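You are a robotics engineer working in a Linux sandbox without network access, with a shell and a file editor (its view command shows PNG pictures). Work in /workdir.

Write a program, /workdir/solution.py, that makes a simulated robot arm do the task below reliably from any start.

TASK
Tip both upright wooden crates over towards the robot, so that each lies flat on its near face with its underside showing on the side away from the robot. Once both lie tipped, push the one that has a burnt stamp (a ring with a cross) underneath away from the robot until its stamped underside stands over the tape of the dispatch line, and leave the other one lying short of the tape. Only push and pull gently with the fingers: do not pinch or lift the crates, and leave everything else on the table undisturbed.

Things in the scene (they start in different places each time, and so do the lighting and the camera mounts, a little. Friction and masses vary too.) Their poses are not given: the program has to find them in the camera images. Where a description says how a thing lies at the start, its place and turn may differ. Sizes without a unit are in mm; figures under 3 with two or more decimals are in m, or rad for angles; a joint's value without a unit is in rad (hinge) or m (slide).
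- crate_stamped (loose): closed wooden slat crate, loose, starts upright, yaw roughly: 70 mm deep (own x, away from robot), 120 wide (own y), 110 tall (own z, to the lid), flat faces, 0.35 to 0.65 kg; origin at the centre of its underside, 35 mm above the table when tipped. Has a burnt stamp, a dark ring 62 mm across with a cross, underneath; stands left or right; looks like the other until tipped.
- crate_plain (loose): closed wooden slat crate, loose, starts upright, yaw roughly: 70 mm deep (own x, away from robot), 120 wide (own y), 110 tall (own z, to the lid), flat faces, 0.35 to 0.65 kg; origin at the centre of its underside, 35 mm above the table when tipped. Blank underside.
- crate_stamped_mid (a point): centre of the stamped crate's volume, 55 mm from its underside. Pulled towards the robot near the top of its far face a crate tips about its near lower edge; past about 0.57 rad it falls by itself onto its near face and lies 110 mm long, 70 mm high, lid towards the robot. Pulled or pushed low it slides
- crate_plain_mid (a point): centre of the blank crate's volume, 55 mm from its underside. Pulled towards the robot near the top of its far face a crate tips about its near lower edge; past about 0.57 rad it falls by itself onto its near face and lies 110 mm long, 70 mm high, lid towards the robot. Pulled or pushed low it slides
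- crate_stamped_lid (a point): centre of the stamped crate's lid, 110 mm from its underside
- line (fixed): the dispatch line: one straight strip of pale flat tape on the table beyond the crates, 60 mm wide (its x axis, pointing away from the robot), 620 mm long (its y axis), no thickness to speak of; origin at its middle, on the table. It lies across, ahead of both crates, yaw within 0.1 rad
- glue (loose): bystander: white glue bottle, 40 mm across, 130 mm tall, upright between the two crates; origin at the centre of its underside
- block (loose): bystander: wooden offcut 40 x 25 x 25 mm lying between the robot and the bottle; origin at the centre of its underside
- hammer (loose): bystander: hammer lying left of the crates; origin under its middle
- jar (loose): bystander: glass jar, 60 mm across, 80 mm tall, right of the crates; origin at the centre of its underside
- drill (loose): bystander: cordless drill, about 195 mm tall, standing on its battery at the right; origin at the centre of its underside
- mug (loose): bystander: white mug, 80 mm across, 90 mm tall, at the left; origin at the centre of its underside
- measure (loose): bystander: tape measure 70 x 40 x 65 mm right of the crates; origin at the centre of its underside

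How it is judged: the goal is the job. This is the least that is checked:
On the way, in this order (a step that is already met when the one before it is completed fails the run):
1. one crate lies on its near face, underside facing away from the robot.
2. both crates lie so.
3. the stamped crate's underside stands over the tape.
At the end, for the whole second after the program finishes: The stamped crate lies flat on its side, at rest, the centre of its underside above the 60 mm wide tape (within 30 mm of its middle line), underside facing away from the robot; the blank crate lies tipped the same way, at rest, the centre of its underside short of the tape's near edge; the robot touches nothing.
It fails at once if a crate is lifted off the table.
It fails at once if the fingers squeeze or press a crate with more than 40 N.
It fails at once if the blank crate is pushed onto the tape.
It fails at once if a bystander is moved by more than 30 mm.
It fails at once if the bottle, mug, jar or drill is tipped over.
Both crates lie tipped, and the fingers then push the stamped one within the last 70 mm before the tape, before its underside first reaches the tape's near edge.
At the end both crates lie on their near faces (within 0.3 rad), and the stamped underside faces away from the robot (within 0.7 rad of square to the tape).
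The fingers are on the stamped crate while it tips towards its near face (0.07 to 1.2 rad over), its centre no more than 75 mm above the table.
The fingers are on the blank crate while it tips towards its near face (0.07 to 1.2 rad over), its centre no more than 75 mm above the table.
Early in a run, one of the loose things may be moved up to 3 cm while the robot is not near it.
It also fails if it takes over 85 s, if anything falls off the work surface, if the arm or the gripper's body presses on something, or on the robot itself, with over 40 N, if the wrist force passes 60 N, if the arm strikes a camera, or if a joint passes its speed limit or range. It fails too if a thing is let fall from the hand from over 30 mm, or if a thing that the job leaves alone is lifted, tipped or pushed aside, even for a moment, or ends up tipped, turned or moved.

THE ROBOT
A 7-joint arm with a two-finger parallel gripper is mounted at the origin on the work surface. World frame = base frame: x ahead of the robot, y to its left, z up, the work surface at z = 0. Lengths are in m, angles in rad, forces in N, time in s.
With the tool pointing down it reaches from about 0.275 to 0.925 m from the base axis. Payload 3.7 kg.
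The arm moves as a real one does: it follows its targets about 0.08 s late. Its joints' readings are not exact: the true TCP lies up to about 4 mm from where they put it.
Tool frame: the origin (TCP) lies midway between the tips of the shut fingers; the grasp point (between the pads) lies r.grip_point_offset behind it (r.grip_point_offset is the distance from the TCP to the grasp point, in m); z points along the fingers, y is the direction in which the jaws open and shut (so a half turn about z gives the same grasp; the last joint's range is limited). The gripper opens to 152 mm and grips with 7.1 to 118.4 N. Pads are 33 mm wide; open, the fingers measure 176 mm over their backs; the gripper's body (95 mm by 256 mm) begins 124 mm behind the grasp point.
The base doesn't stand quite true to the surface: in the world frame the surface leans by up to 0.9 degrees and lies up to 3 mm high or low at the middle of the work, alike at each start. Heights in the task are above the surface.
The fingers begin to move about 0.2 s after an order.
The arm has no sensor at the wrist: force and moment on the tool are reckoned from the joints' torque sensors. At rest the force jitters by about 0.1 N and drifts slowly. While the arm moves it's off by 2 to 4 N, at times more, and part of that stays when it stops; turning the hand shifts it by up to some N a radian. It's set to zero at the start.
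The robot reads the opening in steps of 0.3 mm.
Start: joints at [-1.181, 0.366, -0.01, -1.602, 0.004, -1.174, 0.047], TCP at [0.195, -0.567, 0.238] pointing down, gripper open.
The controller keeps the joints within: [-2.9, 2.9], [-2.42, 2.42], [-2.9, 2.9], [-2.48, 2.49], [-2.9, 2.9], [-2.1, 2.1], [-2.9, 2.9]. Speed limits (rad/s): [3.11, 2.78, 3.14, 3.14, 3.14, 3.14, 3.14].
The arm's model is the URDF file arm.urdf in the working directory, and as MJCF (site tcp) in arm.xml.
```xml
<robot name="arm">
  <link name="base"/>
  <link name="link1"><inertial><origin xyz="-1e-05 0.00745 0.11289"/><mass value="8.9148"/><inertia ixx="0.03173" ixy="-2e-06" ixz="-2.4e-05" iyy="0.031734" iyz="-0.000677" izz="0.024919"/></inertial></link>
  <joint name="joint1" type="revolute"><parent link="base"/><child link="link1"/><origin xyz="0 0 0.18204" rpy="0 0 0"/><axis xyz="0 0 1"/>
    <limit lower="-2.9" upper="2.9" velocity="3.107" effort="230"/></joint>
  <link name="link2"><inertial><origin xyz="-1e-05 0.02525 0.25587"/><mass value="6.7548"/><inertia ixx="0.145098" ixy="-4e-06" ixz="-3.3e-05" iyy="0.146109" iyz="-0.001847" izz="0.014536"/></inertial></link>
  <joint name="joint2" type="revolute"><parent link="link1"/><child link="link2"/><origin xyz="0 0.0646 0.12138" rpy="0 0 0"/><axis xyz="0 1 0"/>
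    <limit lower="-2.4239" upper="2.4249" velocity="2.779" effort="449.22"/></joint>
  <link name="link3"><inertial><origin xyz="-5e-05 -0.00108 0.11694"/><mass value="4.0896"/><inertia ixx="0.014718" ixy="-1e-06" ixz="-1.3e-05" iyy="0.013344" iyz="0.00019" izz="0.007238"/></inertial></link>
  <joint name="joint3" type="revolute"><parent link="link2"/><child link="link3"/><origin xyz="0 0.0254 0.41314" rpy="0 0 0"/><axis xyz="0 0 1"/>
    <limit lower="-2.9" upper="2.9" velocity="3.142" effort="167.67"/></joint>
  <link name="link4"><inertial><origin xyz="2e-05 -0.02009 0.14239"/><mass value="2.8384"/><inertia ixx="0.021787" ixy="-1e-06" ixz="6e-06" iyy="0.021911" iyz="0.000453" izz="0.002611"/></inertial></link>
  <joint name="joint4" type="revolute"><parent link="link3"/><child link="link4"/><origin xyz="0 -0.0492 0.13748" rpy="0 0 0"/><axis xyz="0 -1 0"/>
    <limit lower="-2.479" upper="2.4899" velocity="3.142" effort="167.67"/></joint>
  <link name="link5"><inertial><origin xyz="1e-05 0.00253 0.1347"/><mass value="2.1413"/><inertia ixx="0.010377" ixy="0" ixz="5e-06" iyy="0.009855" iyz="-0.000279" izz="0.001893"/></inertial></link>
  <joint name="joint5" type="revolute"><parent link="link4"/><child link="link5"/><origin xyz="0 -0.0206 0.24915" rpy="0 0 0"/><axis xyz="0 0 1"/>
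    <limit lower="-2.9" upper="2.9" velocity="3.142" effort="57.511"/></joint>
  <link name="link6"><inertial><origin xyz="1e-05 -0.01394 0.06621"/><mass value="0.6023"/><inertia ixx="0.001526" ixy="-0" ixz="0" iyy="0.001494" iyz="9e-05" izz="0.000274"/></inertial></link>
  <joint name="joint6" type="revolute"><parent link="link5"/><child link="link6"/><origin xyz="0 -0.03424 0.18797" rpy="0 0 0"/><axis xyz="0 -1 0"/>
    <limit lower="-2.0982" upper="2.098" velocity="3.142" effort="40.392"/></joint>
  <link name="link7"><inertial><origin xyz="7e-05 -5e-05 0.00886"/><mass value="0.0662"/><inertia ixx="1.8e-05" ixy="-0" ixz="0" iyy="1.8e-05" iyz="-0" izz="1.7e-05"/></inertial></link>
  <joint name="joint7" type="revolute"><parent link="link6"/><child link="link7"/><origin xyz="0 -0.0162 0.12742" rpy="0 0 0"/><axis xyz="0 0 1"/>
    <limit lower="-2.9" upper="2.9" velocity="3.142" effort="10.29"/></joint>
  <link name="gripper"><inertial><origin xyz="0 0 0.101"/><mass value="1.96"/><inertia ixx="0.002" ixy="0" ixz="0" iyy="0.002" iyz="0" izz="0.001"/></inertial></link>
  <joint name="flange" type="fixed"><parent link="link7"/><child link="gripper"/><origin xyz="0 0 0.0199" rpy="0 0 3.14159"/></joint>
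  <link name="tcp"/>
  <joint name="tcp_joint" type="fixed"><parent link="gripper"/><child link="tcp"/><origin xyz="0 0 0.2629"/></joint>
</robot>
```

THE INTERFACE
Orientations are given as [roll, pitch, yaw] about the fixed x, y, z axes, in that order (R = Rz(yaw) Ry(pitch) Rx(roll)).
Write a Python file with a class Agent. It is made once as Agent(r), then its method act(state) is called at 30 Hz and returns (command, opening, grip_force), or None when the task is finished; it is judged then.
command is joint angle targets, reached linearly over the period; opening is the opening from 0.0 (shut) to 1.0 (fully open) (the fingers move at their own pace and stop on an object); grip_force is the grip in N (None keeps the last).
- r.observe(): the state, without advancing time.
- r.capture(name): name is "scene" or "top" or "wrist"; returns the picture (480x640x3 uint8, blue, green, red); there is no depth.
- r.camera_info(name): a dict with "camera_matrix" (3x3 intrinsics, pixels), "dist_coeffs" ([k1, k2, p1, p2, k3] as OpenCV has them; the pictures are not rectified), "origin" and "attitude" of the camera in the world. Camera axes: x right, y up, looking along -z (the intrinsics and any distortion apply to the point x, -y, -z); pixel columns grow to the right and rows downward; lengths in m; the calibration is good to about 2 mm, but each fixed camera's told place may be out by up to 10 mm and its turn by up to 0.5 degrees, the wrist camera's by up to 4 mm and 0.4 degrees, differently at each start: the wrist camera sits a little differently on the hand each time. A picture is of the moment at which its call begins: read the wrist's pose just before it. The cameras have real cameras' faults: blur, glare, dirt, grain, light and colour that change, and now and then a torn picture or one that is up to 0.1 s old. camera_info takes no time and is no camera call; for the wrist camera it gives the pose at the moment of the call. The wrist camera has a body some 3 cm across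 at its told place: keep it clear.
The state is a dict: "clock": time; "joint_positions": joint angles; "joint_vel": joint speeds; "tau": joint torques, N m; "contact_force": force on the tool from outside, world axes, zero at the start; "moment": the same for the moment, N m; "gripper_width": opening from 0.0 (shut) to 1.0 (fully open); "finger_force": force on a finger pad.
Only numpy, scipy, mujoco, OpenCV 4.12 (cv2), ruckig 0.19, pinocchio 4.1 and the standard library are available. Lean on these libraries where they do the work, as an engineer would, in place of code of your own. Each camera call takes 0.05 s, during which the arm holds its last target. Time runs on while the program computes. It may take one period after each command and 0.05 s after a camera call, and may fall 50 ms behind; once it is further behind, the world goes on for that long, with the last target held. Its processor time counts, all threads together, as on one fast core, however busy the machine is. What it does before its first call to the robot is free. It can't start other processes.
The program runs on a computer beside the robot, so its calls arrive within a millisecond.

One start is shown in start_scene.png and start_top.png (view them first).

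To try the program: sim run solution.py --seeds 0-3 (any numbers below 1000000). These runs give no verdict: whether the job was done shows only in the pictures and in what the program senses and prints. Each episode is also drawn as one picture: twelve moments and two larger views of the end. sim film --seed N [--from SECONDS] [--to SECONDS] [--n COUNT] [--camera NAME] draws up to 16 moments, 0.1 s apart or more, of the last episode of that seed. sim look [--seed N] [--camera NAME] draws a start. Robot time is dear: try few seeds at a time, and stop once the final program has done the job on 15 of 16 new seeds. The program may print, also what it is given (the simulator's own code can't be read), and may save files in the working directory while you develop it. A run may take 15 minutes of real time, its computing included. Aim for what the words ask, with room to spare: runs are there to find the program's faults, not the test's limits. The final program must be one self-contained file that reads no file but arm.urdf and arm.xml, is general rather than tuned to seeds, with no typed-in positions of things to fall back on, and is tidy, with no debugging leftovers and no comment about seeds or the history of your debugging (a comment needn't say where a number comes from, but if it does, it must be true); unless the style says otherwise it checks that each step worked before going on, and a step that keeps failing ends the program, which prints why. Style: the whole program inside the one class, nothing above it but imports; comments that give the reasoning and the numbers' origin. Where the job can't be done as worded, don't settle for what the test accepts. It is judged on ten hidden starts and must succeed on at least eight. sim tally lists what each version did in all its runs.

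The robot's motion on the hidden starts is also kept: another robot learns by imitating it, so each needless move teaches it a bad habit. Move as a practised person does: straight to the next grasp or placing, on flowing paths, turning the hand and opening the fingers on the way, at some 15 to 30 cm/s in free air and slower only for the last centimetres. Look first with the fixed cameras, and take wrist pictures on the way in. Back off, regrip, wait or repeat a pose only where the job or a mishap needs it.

View /workdir/start_scene.png

View /workdir/start_top.png

```bash
cd /workdir; ls -la; cat arm.xml; sim --help; nproc
```

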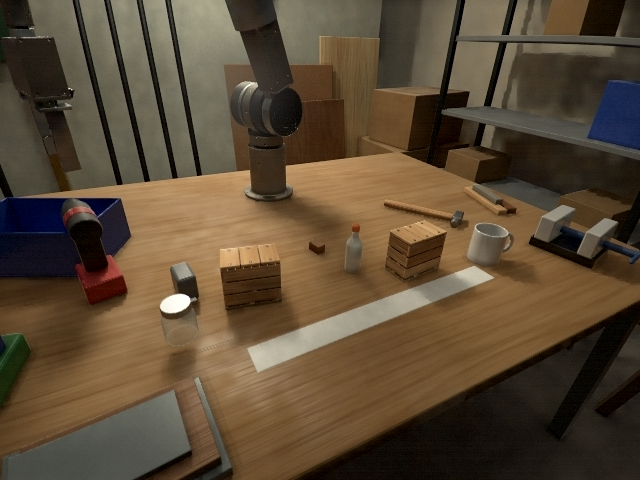

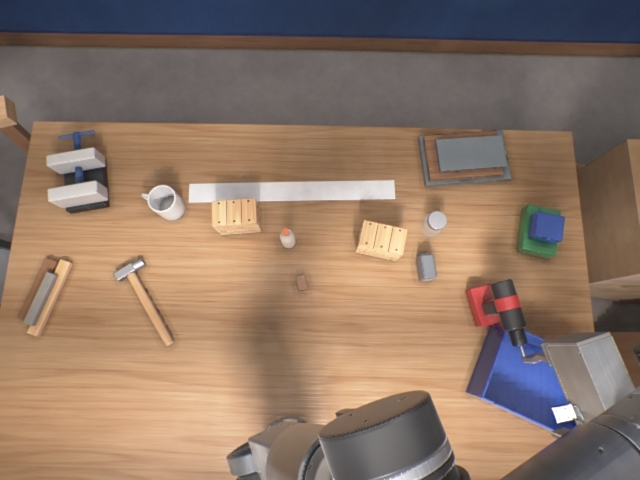

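```text
total 768
drwxr-xr-x  3 agent agent   4096 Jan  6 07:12 .
drwxr-xr-x 23 root  root    4096 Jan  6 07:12 ..
-rw-r--r--  1 agent agent   3485 Jan  1  1970 arm.urdf
-rw-r--r--  1 agent agent   2421 Jan  1  1970 arm.xml
drwxr-xr-x  2 agent agent   4096 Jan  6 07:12 pics
-rw-r--r--  1 agent agent 427163 Jan  1  1970 start_scene.png
-rw-r--r--  1 agent agent 334501 Jan  1  1970 start_top.png
<mujoco model="arm">
  <compiler angle="radian" eulerseq="XYZ"/>
  <worldbody>
    <body name="link1" pos="0 0 0.18204" euler="0 0 0">
      <joint name="joint1" axis="0 0 1" range="-2.9 2.9" armature="7.8"/>
      <inertial pos="-1e-05 0.00745 0.11289" mass="8.9148" fullinertia="0.03173 0.031734 0.024919 -2e-06 -2.4e-05 -0.000677"/>
      <body name="link2" pos="0 0.0646 0.12138" euler="0 0 0">
        <joint name="joint2" axis="0 1 0" range="-2.4239 2.4249" armature="20.4"/>
        <inertial pos="-1e-05 0.02525 0.25587" mass="6.7548" fullinertia="0.145098 0.146109 0.014536 -4e-06 -3.3e-05 -0.001847"/>
        <body name="link3" pos="0 0.0254 0.41314" euler="0 0 0">
          <joint name="joint3" axis="0 0 1" range="-2.9 2.9" armature="4.38"/>
          <inertial pos="-5e-05 -0.00108 0.11694" mass="4.0896" fullinertia="0.014718 0.013344 0.007238 -1e-06 -1.3e-05 0.00019"/>
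          <body name="link4" pos="0 -0.0492 0.13748" euler="0 0 0">
            <joint name="joint4" axis="0 -1 0" range="-2.479 2.4899" armature="2.67"/>
            <inertial pos="2e-05 -0.02009 0.14239" mass="2.8384" fullinertia="0.021787 0.021911 0.002611 -1e-06 6e-06 0.000453"/>
            <body name="link5" pos="0 -0.0206 0.24915" euler="0 0 0">
              <joint name="joint5" axis="0 0 1" range="-2.9 2.9" armature="0.292"/>
              <inertial pos="1e-05 0.00253 0.1347" mass="2.1413" fullinertia="0.010377 0.009855 0.001893 0 5e-06 -0.000279"/>
              <body name="link6" pos="0 -0.03424 0.18797" euler="0 0 0">
                <joint name="joint6" axis="0 -1 0" range="-2.0982 2.098" armature="0.275"/>
                <inertial pos="1e-05 -0.01394 0.06621" mass="0.6023" fullinertia="0.001526 0.001494 0.000274 -0 0 9e-05"/>
                <body name="link7" pos="0 -0.0162 0.12742" euler="0 0 0">
                  <joint name="joint7" axis="0 0 1" range="-2.9 2.9" armature="0.0347"/>
                  <inertial pos="7e-05 -5e-05 0.00886" mass="0.0662" fullinertia="1.8e-05 1.8e-05 1.7e-05 -0 0 -0"/>
                  <body name="gripper" pos="0 0 0.0199" euler="0 0 3.14159">
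                    <inertial pos="0 0 0.101" mass="1.96" diaginertia="0.002 0.002 0.001"/>
                    <site name="tcp" pos="0 0 0.2629"/>
                  </body>
                </body>
              </body>
            </body>
          </body>
        </body>
      </body>
    </body>
  </worldbody>
</mujoco>usage: sim [-h] {run,look,film,tally} ...

positional arguments:
  {run,look,film,tally}

options:
  -h, --help            show this help message and exit
4
```

```bash
cd /workdir; sim run --help; sim look --help; sim film --help; sim tally; ls pics
mkdir -p d
cat > probe.py <<'E'
import numpy as np, cv2, pickle, time
class Agent:
    def __init__(s, r):
        s.r=r
        out={}
        for n in ['scene','top','wrist']:
            out[n]=(r.camera_info(n),[r.capture(n) for i in range(3)])
            print(n,out[n][0])
        out['st']=r.observe(); print(out['st'], r.grip_point_offset, [a for a in dir(r) if a[0]!='_'])
        pickle.dump(out,open('/workdir/d/p_%d.pkl'%(time.time()*1000),'wb'))
    def act(s,st): return None
E
sim run probe.py --seeds 0-1; ls d pics
```

```text
usage: sim run [-h] [--seeds SEEDS] [--film] program

positional arguments:
  program

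options:
  -h, --help     show this help message and exit
  --seeds SEEDS
  --film
usage: sim look [-h] [--seed SEED] [--camera CAMERA]

options:
  -h, --help       show this help message and exit
  --seed SEED
  --camera CAMERA
usage: sim film [-h] [--seed SEED] [--from START] [--to STOP] [--n N]
                [--camera CAMERA]

options:
  -h, --help       show this help message and exit
  --seed SEED
  --from START
  --to STOP
  --n N
  --camera CAMERA
no runs yet
seed 0: ran (1.8 s, 0.05 s of it while the program computed)
  peaks (forces smoothed over 0.04 s; joint_speed as a share of its limit): {'wrist_N': 0.03, 'joint_speed': 0.0}
  printed:
    scene {'camera_matrix': array([[339.01,   0.  , 316.53],
           [  0.  , 338.09, 232.51],
           [  0.  ,   0.  ,   1.  ]]), 'dist_coeffs': array([ 0.057, -0.05 ,  0.   ,  0.   ,  0.   ]), 'origin': array([ 1.17951928, -0.40209363,  0.50021733]), 'attitude': array([ 1.05706438, -0.00245134,  1.07023315])}
    top {'camera_matrix': array([[432.33,   0.  , 318.2 ],
           [  0.  , 431.8 , 241.64],
           [  0.  ,   0.  ,   1.  ]]), 'dist_coeffs': array([-5.351e-02,  6.217e-02,  3.000e-05,  8.800e-04, -2.040e-02]), 'origin': array([ 0.32978755, -0.05985715,  1.20993703]), 'attitude': array([ 0.19517936,  0.00232026, -1.5998242 ])}
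    wrist {'camera_matrix': array([[333.73333333,   0.        , 319.5       ],
           [  0.        , 338.46666667, 239.5       ],
           [  0.        ,   0.        ,   1.        ]]), 'dist_coeffs': array([-0.0428, -0.001 ,  0.    ,  0.    ,  0.    ]), 'origin': array([ 0.21497605, -0.63064808,  0.48034449]), 'attitude': array([-1.88976601e-01, -7.39780094e-04, -2.80894734e+00])}
    {'clock': 0.5, 'joint_positions': array([-1.18120429,  0.36685933, -0.01001121, -1.60257255,  0.00402854,
           -1.17369405,  0.04680166]), 'joint_vel': array([ 7.64524892e-05, -4.78591082e-04, -4.38536449e-04,  1.12041134e-03,
            3.36939151e-04, -1.04950962e-03, -1.47144217e-04]), 'tau': array([ 3.38814848e-01, -7.49167696e+01, -2.27631308e+00,  3.23526792e+01,
           -1.15811219e+00, -5.88968877e-02, -2.61424349e-02]), 'contact_force': array([-0.02956724, -0.12109131, -0.02437151]), 'moment': array([-0.01703835,  0.02345964, -0.00743466]), 'finger_force': 0.0, 'gripper_width': 0.9994753410283316} 0.0115 ['IKError', 'camera_info', 'capture', 'grip_point_offset', 'observe']
seed 1: ran (1.75 s)
  peaks (forces smoothed over 0.04 s; joint_speed as a share of its limit): {'wrist_N': 0.03, 'joint_speed': 0.0}
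  printed:
    scene {'camera_matrix': array([[339.01,   0.  , 316.53],
           [  0.  , 338.09, 232.51],
           [  0.  ,   0.  ,   1.  ]]), 'dist_coeffs': array([ 0.057, -0.05 ,  0.   ,  0.   ,  0.   ]), 'origin': array([ 1.18377937, -0.42233939,  0.45798466]), 'attitude': array([ 1.09837648, -0.00738007,  1.04095874])}
    top {'camera_matrix': array([[432.33,   0.  , 318.2 ],
           [  0.  , 431.8 , 241.64],
           [  0.  ,   0.  ,   1.  ]]), 'dist_coeffs': array([-5.351e-02,  6.217e-02,  3.000e-05,  8.800e-04, -2.040e-02]), 'origin': array([ 0.3074466 , -0.0477745 ,  1.22796028]), 'attitude': array([ 0.20329362,  0.01179803, -1.61150566])}
    wrist {'camera_matrix': array([[333.73333333,   0.        , 319.5       ],
           [  0.        , 338.46666667, 239.5       ],
           [  0.        ,   0.        ,   1.        ]]), 'dist_coeffs': array([-0.0428, -0.001 ,  0.    ,  0.    ,  0.    ]), 'origin': array([ 0.21497664, -0.63064755,  0.48034985]), 'attitude': array([-1.88976963e-01, -7.39897297e-04, -2.80894772e+00])}
    {'clock': 0.45, 'joint_positions': array([-1.18121677,  0.36685022, -0.01001039, -1.60258368,  0.00403103,
           -1.17371021,  0.0467789 ]), 'joint_vel': array([ 7.90432806e-04,  3.50989653e-04,  2.97396482e-05, -1.18627760e-04,
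            8.05399844e-04,  5.82985163e-04,  1.08994988e-03]), 'tau': array([ 2.32364882e-01, -7.40458422e+01, -2.32327776e+00,  3.21105490e+01,
           -1.15303765e+00, -1.14156143e-02, -8.28200005e-04]), 'contact_force': array([-0.03391756,  0.04740762,  0.0764416 ]), 'moment': array([-0.00563705,  0.00923442, -0.00916579]), 'finger_force': 0.0, 'gripper_width': 0.9994753410283316} 0.0115 ['IKError', 'camera_info', 'capture', 'grip_point_offset', 'observe']
2 run
d:
p_1799219589147.pkl
p_1799219589623.pkl

pics:
```

```bash
cd /workdir; for s in 0 1 2 3 4 5 6 7; do sim look --seed $s --camera top; done;  sim look --seed 0 --camera wrist; ls pics; sim tally
```

```text
picture: /workdir/pics/look_1.png
picture: /workdir/pics/look_2.png
picture: /workdir/pics/look_3.png
picture: /workdir/pics/look_4.png
picture: /workdir/pics/look_5.png
picture: /workdir/pics/look_6.png
picture: /workdir/pics/look_7.png
picture: /workdir/pics/look_8.png
picture: /workdir/pics/look_9.png
look_1.png
look_2.png
look_3.png
look_4.png
look_5.png
look_6.png
look_7.png
look_8.png
look_9.png
version 1, probe.py: 2 runs, on seeds 0-1; peak wrist force 0 N, highest fall 0 mm, largest shift of a thing to be left alone 0 mm
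The program as it stands hasn't run.
```

```bash
cd /workdir; python3 -c "
import cv2,numpy as np
I=[cv2.imread(f'pics/look_{i}.png') for i in range(1,10)]
print([i.shape for i in I])
cv2.imwrite('d/m.png',np.vstack([np.hstack(I[k:k+3]) for k in (0,3,6)]))"
```

View /workdir/d/m.png

```text
[(480, 640, 3), (480, 640, 3), (480, 640, 3), (480, 640, 3), (480, 640, 3), (480, 640, 3), (480, 640, 3), (480, 640, 3), (480, 640, 3)]
```

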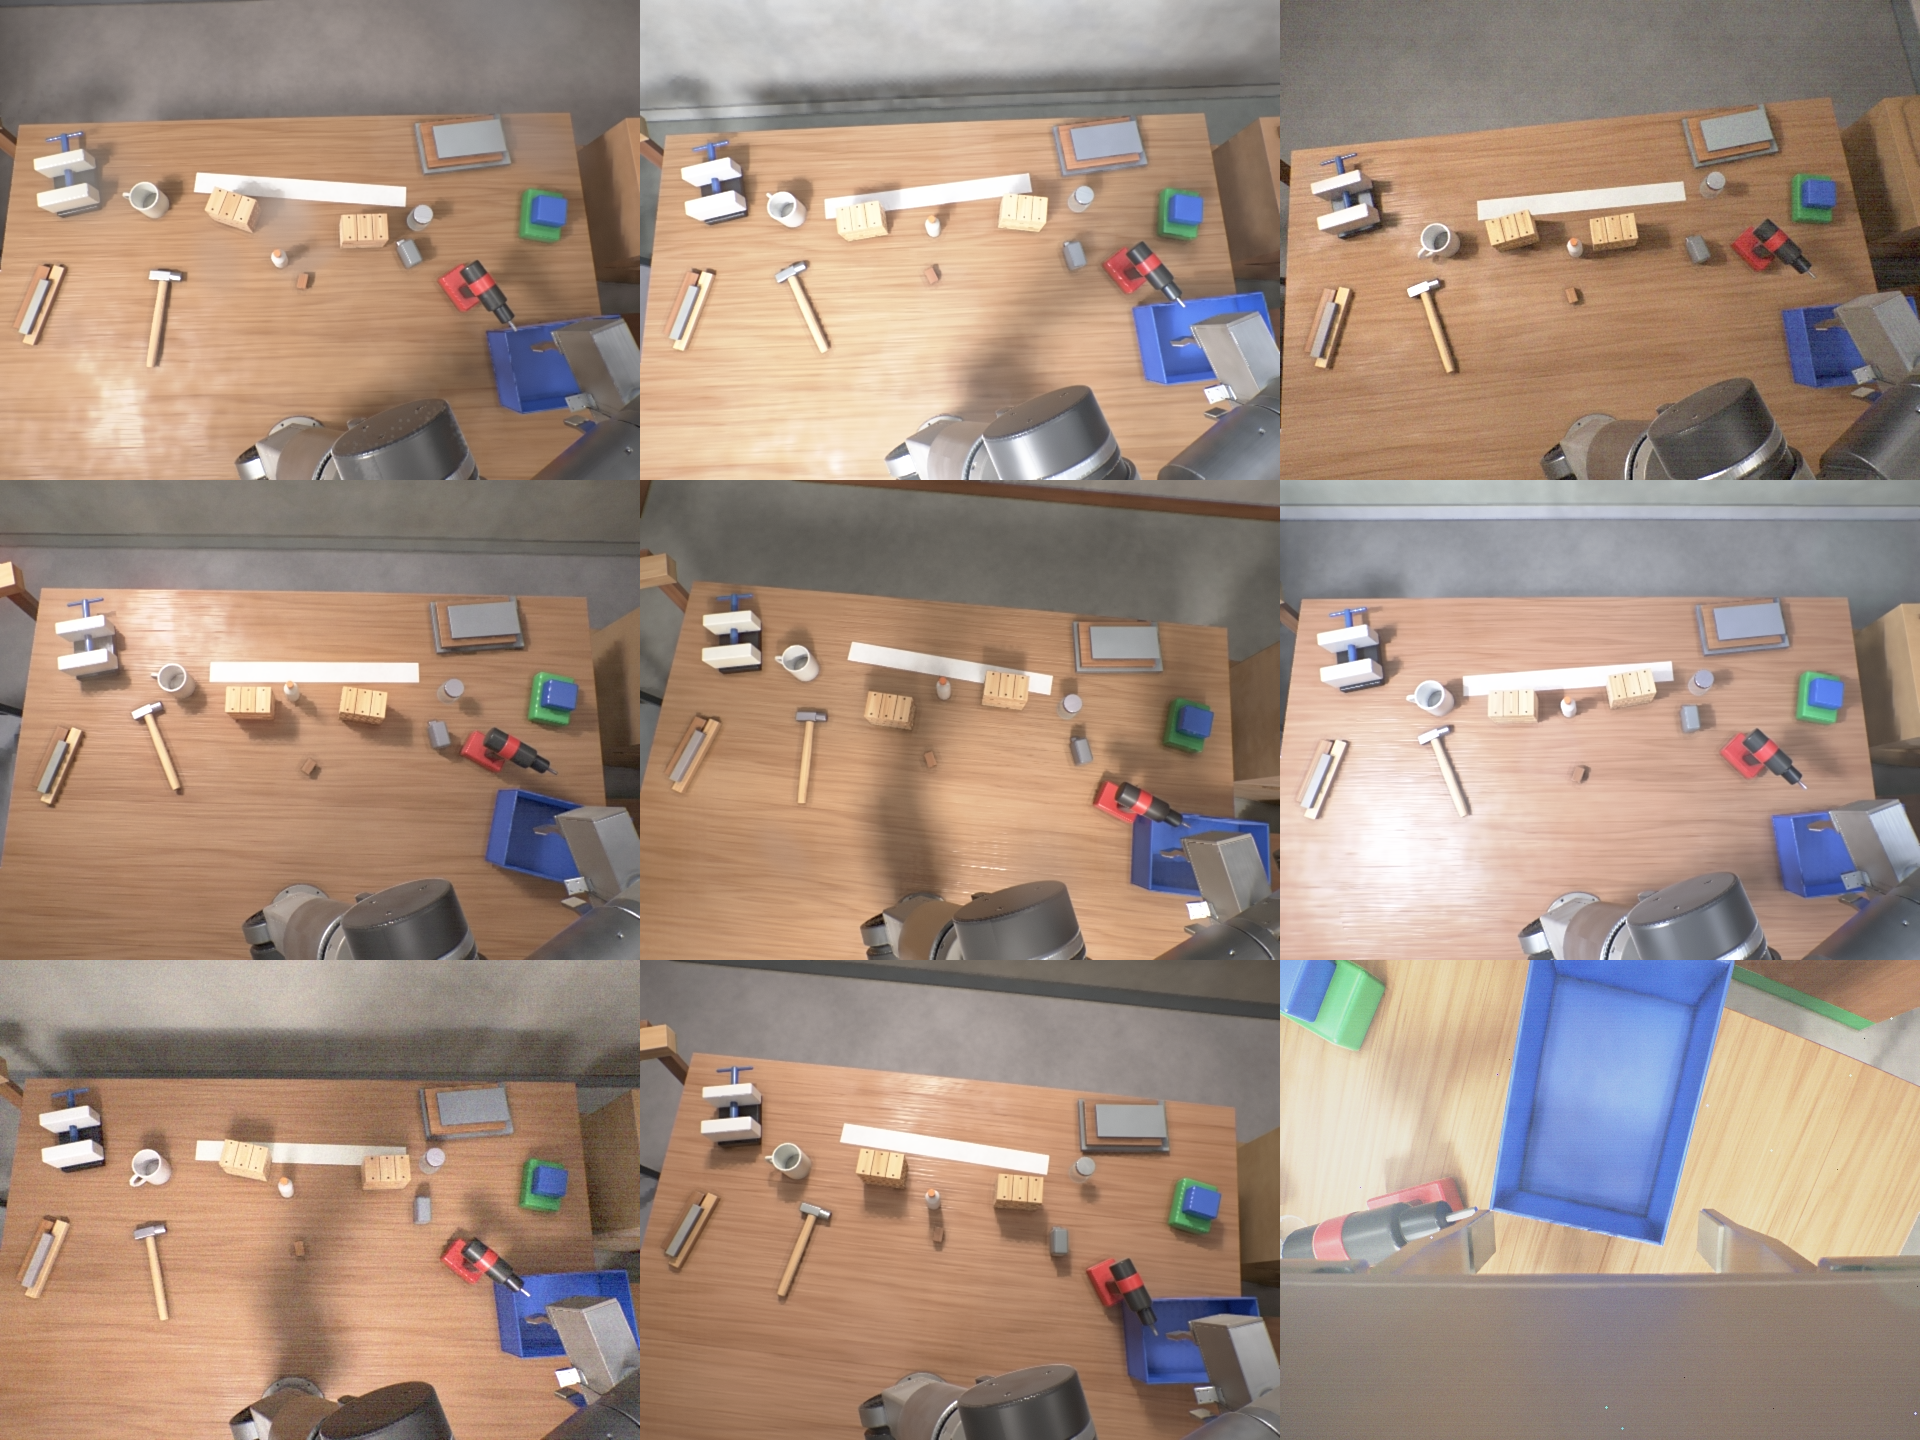

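```bash
cd /workdir; cat > d/z.py <<'E'
import pickle,glob,cv2,numpy as np
rows=[]
for f in sorted(glob.glob('d/p_*.pkl')):
    o=pickle.load(open(f,'rb'))
    t=o['top'][1][0][160:280,170:440]; s=o['scene'][1][0][205:325,200:470]
    rows.append(np.hstack([cv2.resize(x,None,fx=3.5,fy=3.5,interpolation=cv2.INTER_CUBIC) for x in (t,s)]))
cv2.imwrite('d/m.png',np.vstack(rows))
E
python3 d/z.py
```

View /workdir/d/m.png

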